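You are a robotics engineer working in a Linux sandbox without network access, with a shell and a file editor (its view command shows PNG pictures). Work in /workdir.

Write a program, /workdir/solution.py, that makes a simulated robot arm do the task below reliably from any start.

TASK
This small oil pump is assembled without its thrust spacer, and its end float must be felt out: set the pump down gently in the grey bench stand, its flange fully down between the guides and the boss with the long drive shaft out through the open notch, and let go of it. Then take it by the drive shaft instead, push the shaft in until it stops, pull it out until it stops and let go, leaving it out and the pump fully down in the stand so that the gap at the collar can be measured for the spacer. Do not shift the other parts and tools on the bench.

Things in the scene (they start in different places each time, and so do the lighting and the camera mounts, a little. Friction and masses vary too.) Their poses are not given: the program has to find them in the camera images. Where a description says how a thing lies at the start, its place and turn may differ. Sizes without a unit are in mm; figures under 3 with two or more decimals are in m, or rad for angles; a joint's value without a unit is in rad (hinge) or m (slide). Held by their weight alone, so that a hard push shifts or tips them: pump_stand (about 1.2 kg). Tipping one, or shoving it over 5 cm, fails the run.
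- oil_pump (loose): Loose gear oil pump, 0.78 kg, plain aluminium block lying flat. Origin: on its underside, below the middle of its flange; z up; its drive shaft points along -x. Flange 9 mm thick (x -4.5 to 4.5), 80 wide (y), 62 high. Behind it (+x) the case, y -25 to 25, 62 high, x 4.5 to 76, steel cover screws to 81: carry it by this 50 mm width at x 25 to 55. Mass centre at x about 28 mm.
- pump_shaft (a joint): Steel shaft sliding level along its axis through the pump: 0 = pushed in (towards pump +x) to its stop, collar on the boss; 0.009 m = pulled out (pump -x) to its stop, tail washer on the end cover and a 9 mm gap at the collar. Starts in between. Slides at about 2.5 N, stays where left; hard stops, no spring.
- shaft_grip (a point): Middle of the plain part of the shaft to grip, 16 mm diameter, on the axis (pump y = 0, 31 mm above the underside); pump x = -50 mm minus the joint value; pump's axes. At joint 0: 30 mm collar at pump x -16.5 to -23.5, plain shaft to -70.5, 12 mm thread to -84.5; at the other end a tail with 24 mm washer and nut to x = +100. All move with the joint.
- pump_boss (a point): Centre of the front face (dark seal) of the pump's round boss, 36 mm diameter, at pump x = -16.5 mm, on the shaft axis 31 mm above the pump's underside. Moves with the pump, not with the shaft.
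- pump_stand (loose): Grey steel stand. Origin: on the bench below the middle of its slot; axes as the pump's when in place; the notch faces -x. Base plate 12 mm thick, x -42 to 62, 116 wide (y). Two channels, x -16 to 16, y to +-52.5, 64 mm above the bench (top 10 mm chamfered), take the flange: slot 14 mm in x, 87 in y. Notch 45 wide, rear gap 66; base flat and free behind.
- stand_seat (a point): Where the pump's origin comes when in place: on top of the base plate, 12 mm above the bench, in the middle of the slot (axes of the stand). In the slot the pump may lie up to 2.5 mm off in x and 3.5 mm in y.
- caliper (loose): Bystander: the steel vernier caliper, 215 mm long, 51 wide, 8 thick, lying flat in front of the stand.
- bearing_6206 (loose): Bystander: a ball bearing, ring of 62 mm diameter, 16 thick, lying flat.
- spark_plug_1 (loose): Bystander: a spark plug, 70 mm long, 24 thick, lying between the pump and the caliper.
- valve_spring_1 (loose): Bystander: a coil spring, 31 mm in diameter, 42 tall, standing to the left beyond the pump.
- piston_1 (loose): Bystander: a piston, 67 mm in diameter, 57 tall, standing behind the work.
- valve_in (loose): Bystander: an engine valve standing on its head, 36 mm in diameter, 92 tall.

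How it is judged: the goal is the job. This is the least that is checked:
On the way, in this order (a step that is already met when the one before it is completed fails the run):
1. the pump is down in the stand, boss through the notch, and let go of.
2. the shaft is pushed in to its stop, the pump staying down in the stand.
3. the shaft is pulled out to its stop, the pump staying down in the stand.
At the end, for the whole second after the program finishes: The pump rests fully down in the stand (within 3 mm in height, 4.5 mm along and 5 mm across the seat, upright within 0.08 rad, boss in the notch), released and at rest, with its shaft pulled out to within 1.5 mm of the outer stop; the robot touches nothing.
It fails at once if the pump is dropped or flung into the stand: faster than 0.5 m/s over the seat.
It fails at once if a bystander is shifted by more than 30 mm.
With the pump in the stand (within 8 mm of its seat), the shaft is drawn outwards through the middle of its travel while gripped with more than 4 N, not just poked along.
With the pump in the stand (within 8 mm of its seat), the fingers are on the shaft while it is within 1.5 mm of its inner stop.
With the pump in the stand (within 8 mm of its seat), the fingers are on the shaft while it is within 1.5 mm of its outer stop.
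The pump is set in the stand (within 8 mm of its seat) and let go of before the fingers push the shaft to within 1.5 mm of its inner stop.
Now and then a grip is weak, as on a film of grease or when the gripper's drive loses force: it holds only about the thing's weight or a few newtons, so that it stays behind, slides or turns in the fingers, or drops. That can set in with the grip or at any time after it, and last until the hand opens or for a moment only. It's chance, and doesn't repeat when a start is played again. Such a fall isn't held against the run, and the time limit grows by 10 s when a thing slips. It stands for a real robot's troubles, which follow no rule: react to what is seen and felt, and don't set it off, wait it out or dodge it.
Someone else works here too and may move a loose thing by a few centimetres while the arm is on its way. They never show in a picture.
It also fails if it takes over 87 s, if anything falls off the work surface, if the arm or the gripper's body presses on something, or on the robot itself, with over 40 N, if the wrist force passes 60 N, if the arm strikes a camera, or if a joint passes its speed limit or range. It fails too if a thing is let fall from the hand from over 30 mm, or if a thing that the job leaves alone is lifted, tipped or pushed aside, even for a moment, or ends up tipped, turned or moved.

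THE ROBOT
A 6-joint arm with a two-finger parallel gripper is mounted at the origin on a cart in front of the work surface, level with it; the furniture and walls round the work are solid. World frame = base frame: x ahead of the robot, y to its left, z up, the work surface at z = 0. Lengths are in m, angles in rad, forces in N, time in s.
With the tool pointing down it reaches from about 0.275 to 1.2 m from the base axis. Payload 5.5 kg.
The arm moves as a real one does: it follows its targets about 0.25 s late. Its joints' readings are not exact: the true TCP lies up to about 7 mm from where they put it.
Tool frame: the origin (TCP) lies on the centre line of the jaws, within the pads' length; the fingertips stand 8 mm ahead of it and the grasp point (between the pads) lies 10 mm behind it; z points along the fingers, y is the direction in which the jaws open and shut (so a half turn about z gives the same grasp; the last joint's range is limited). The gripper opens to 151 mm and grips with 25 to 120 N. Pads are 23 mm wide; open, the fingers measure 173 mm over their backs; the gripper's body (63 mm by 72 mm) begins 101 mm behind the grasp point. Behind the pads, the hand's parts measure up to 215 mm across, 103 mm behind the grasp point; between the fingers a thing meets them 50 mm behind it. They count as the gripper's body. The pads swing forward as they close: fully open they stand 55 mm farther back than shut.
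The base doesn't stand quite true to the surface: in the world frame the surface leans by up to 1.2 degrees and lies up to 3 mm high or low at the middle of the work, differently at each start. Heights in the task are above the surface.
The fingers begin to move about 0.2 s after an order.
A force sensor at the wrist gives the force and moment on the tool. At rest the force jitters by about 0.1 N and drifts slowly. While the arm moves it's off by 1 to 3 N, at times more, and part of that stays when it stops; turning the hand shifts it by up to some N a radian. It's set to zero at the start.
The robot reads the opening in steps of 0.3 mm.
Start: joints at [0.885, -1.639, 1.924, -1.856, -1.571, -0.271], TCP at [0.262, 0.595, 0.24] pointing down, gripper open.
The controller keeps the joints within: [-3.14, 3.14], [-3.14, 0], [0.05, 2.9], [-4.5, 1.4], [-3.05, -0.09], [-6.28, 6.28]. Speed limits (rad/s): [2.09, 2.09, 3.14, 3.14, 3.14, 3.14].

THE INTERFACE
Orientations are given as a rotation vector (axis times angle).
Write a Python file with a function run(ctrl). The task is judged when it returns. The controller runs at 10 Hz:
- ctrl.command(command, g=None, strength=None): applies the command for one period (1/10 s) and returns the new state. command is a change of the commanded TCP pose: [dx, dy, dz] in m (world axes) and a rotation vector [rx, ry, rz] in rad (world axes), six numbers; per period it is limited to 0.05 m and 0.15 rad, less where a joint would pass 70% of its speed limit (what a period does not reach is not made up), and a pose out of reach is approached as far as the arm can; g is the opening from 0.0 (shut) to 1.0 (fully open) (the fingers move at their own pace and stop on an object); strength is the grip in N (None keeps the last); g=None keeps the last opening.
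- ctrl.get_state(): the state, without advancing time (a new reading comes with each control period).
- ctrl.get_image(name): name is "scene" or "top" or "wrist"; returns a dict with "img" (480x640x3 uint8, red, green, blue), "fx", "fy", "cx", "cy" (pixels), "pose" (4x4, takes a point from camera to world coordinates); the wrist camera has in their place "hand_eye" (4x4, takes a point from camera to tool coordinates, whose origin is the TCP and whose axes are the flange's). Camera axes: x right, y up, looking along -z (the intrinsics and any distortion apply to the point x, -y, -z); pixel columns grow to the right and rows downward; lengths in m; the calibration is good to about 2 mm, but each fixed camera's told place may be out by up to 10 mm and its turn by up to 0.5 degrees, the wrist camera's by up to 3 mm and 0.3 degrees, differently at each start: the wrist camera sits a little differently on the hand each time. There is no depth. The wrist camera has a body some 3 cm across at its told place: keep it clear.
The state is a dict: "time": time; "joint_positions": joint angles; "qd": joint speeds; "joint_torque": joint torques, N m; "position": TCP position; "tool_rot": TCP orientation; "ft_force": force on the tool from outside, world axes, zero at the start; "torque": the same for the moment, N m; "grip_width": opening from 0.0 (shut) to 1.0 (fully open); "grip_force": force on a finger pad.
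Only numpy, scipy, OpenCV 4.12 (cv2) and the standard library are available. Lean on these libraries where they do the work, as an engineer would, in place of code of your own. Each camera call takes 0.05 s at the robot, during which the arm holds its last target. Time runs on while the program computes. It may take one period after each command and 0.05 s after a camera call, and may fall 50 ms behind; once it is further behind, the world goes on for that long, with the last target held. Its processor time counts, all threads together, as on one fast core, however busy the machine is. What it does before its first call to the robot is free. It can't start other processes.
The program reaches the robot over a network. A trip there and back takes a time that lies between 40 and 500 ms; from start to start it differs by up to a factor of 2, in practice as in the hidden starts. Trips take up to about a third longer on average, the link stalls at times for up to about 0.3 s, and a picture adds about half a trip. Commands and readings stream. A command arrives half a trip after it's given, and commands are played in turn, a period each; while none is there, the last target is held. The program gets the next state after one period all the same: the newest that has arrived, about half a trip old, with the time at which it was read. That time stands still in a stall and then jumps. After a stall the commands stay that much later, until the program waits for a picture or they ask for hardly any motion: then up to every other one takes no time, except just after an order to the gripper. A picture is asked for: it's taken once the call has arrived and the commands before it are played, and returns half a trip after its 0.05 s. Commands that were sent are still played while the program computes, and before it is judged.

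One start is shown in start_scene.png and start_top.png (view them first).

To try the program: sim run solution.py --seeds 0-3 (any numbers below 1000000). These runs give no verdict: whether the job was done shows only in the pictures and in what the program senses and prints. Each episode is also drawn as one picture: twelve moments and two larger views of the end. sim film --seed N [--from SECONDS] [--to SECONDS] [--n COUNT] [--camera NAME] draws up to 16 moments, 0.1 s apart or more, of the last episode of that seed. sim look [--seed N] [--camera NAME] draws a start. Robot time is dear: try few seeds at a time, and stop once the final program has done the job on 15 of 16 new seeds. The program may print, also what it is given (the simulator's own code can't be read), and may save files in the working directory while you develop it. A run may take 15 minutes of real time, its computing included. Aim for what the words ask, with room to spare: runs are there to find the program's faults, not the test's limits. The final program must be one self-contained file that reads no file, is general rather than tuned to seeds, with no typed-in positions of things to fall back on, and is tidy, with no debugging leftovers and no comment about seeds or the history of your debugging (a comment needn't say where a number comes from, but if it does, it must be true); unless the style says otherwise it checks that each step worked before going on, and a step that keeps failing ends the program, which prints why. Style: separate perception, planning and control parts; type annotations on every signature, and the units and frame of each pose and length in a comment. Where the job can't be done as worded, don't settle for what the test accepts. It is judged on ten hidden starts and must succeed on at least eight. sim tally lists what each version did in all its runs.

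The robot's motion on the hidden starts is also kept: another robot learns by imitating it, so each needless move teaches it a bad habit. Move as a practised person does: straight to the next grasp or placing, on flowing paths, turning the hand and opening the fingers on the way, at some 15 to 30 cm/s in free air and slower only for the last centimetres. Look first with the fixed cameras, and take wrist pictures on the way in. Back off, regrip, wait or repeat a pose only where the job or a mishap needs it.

View /workdir/start_scene.png

View /workdir/start_top.png

```bash
cd /workdir; ls -la; sim --help; sim run --help; sim look --help; sim film --help; nproc; python3 -V
```

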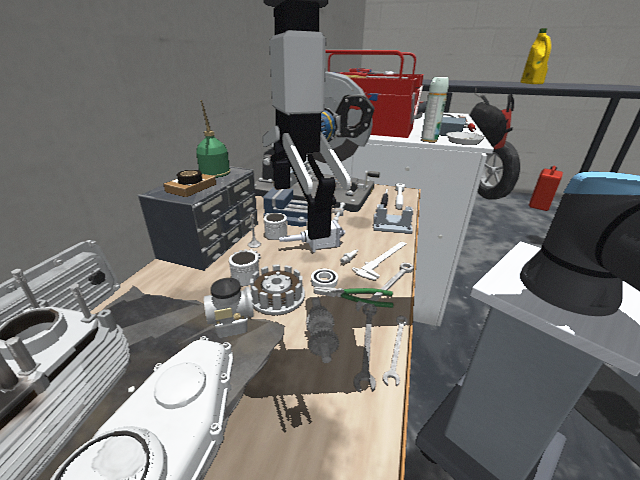

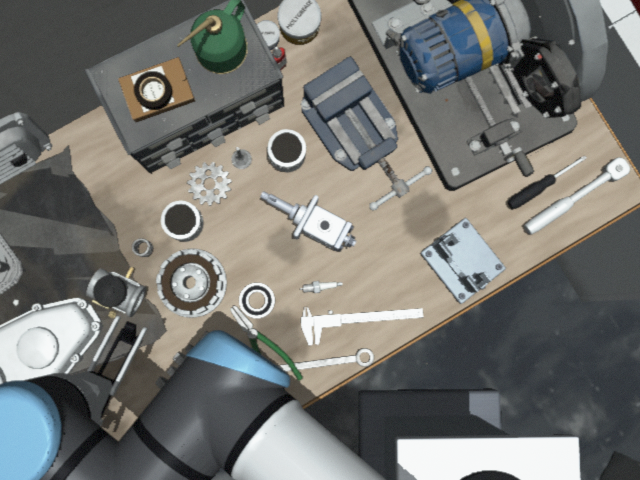

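```text
total 1032
drwxr-xr-x  3 agent agent   4096 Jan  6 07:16 .
drwxr-xr-x 23 root  root    4096 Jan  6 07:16 ..
drwxr-xr-x  2 agent agent   4096 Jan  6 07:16 pics
-rw-r--r--  1 agent agent 529157 Jan  1  1970 start_scene.png
-rw-r--r--  1 agent agent 511682 Jan  1  1970 start_top.png
usage: sim [-h] {run,look,film,tally} ...

positional arguments:
  {run,look,film,tally}

options:
  -h, --help            show this help message and exit
usage: sim run [-h] [--seeds SEEDS] [--film] program

positional arguments:
  program

options:
  -h, --help     show this help message and exit
  --seeds SEEDS
  --film
usage: sim look [-h] [--seed SEED] [--camera CAMERA]

options:
  -h, --help       show this help message and exit
  --seed SEED
  --camera CAMERA
usage: sim film [-h] [--seed SEED] [--from START] [--to STOP] [--n N]
                [--camera CAMERA]

options:
  -h, --help       show this help message and exit
  --seed SEED
  --from START
  --to STOP
  --n N
  --camera CAMERA
4
Python 3.13.15
```

```bash
cd /workdir; for s in 0 1 2 3 4 5; do sim look --seed $s --camera top; done; sim look --seed 0 --camera wrist; sim look --seed 1; ls -la pics; sim tally
```

```text
picture: /workdir/pics/look_1.png
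picture: /workdir/pics/look_2.png
picture: /workdir/pics/look_3.png
picture: /workdir/pics/look_4.png
picture: /workdir/pics/look_5.png
picture: /workdir/pics/look_6.png
picture: /workdir/pics/look_7.png
picture: /workdir/pics/look_8.png
total 4016
drwxr-xr-x 2 agent agent   4096 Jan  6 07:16 .
drwxr-xr-x 3 agent agent   4096 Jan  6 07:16 ..
-rw-r--r-- 1 agent agent 505416 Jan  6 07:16 look_1.png
-rw-r--r-- 1 agent agent 509446 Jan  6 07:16 look_2.png
-rw-r--r-- 1 agent agent 517246 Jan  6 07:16 look_3.png
-rw-r--r-- 1 agent agent 511129 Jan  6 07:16 look_4.png
-rw-r--r-- 1 agent agent 516848 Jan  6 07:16 look_5.png
-rw-r--r-- 1 agent agent 517202 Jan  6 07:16 look_6.png
-rw-r--r-- 1 agent agent 480120 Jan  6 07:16 look_7.png
-rw-r--r-- 1 agent agent 524480 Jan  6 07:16 look_8.png
no runs yet
```

```bash
cd /workdir; python3 -c "
import cv2,numpy as np
I=[cv2.imread(f'pics/look_{i}.png') for i in range(1,9)]
print([i.shape for i in I])
cv2.imwrite('m.png',np.vstack([np.hstack(I[0:3]),np.hstack(I[3:6])]))
cv2.imwrite('m2.png',np.hstack(I[6:8]))"
```

View /workdir/m.png

View /workdir/m2.png

```text
[(480, 640, 3), (480, 640, 3), (480, 640, 3), (480, 640, 3), (480, 640, 3), (480, 640, 3), (480, 640, 3), (480, 640, 3)]
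```

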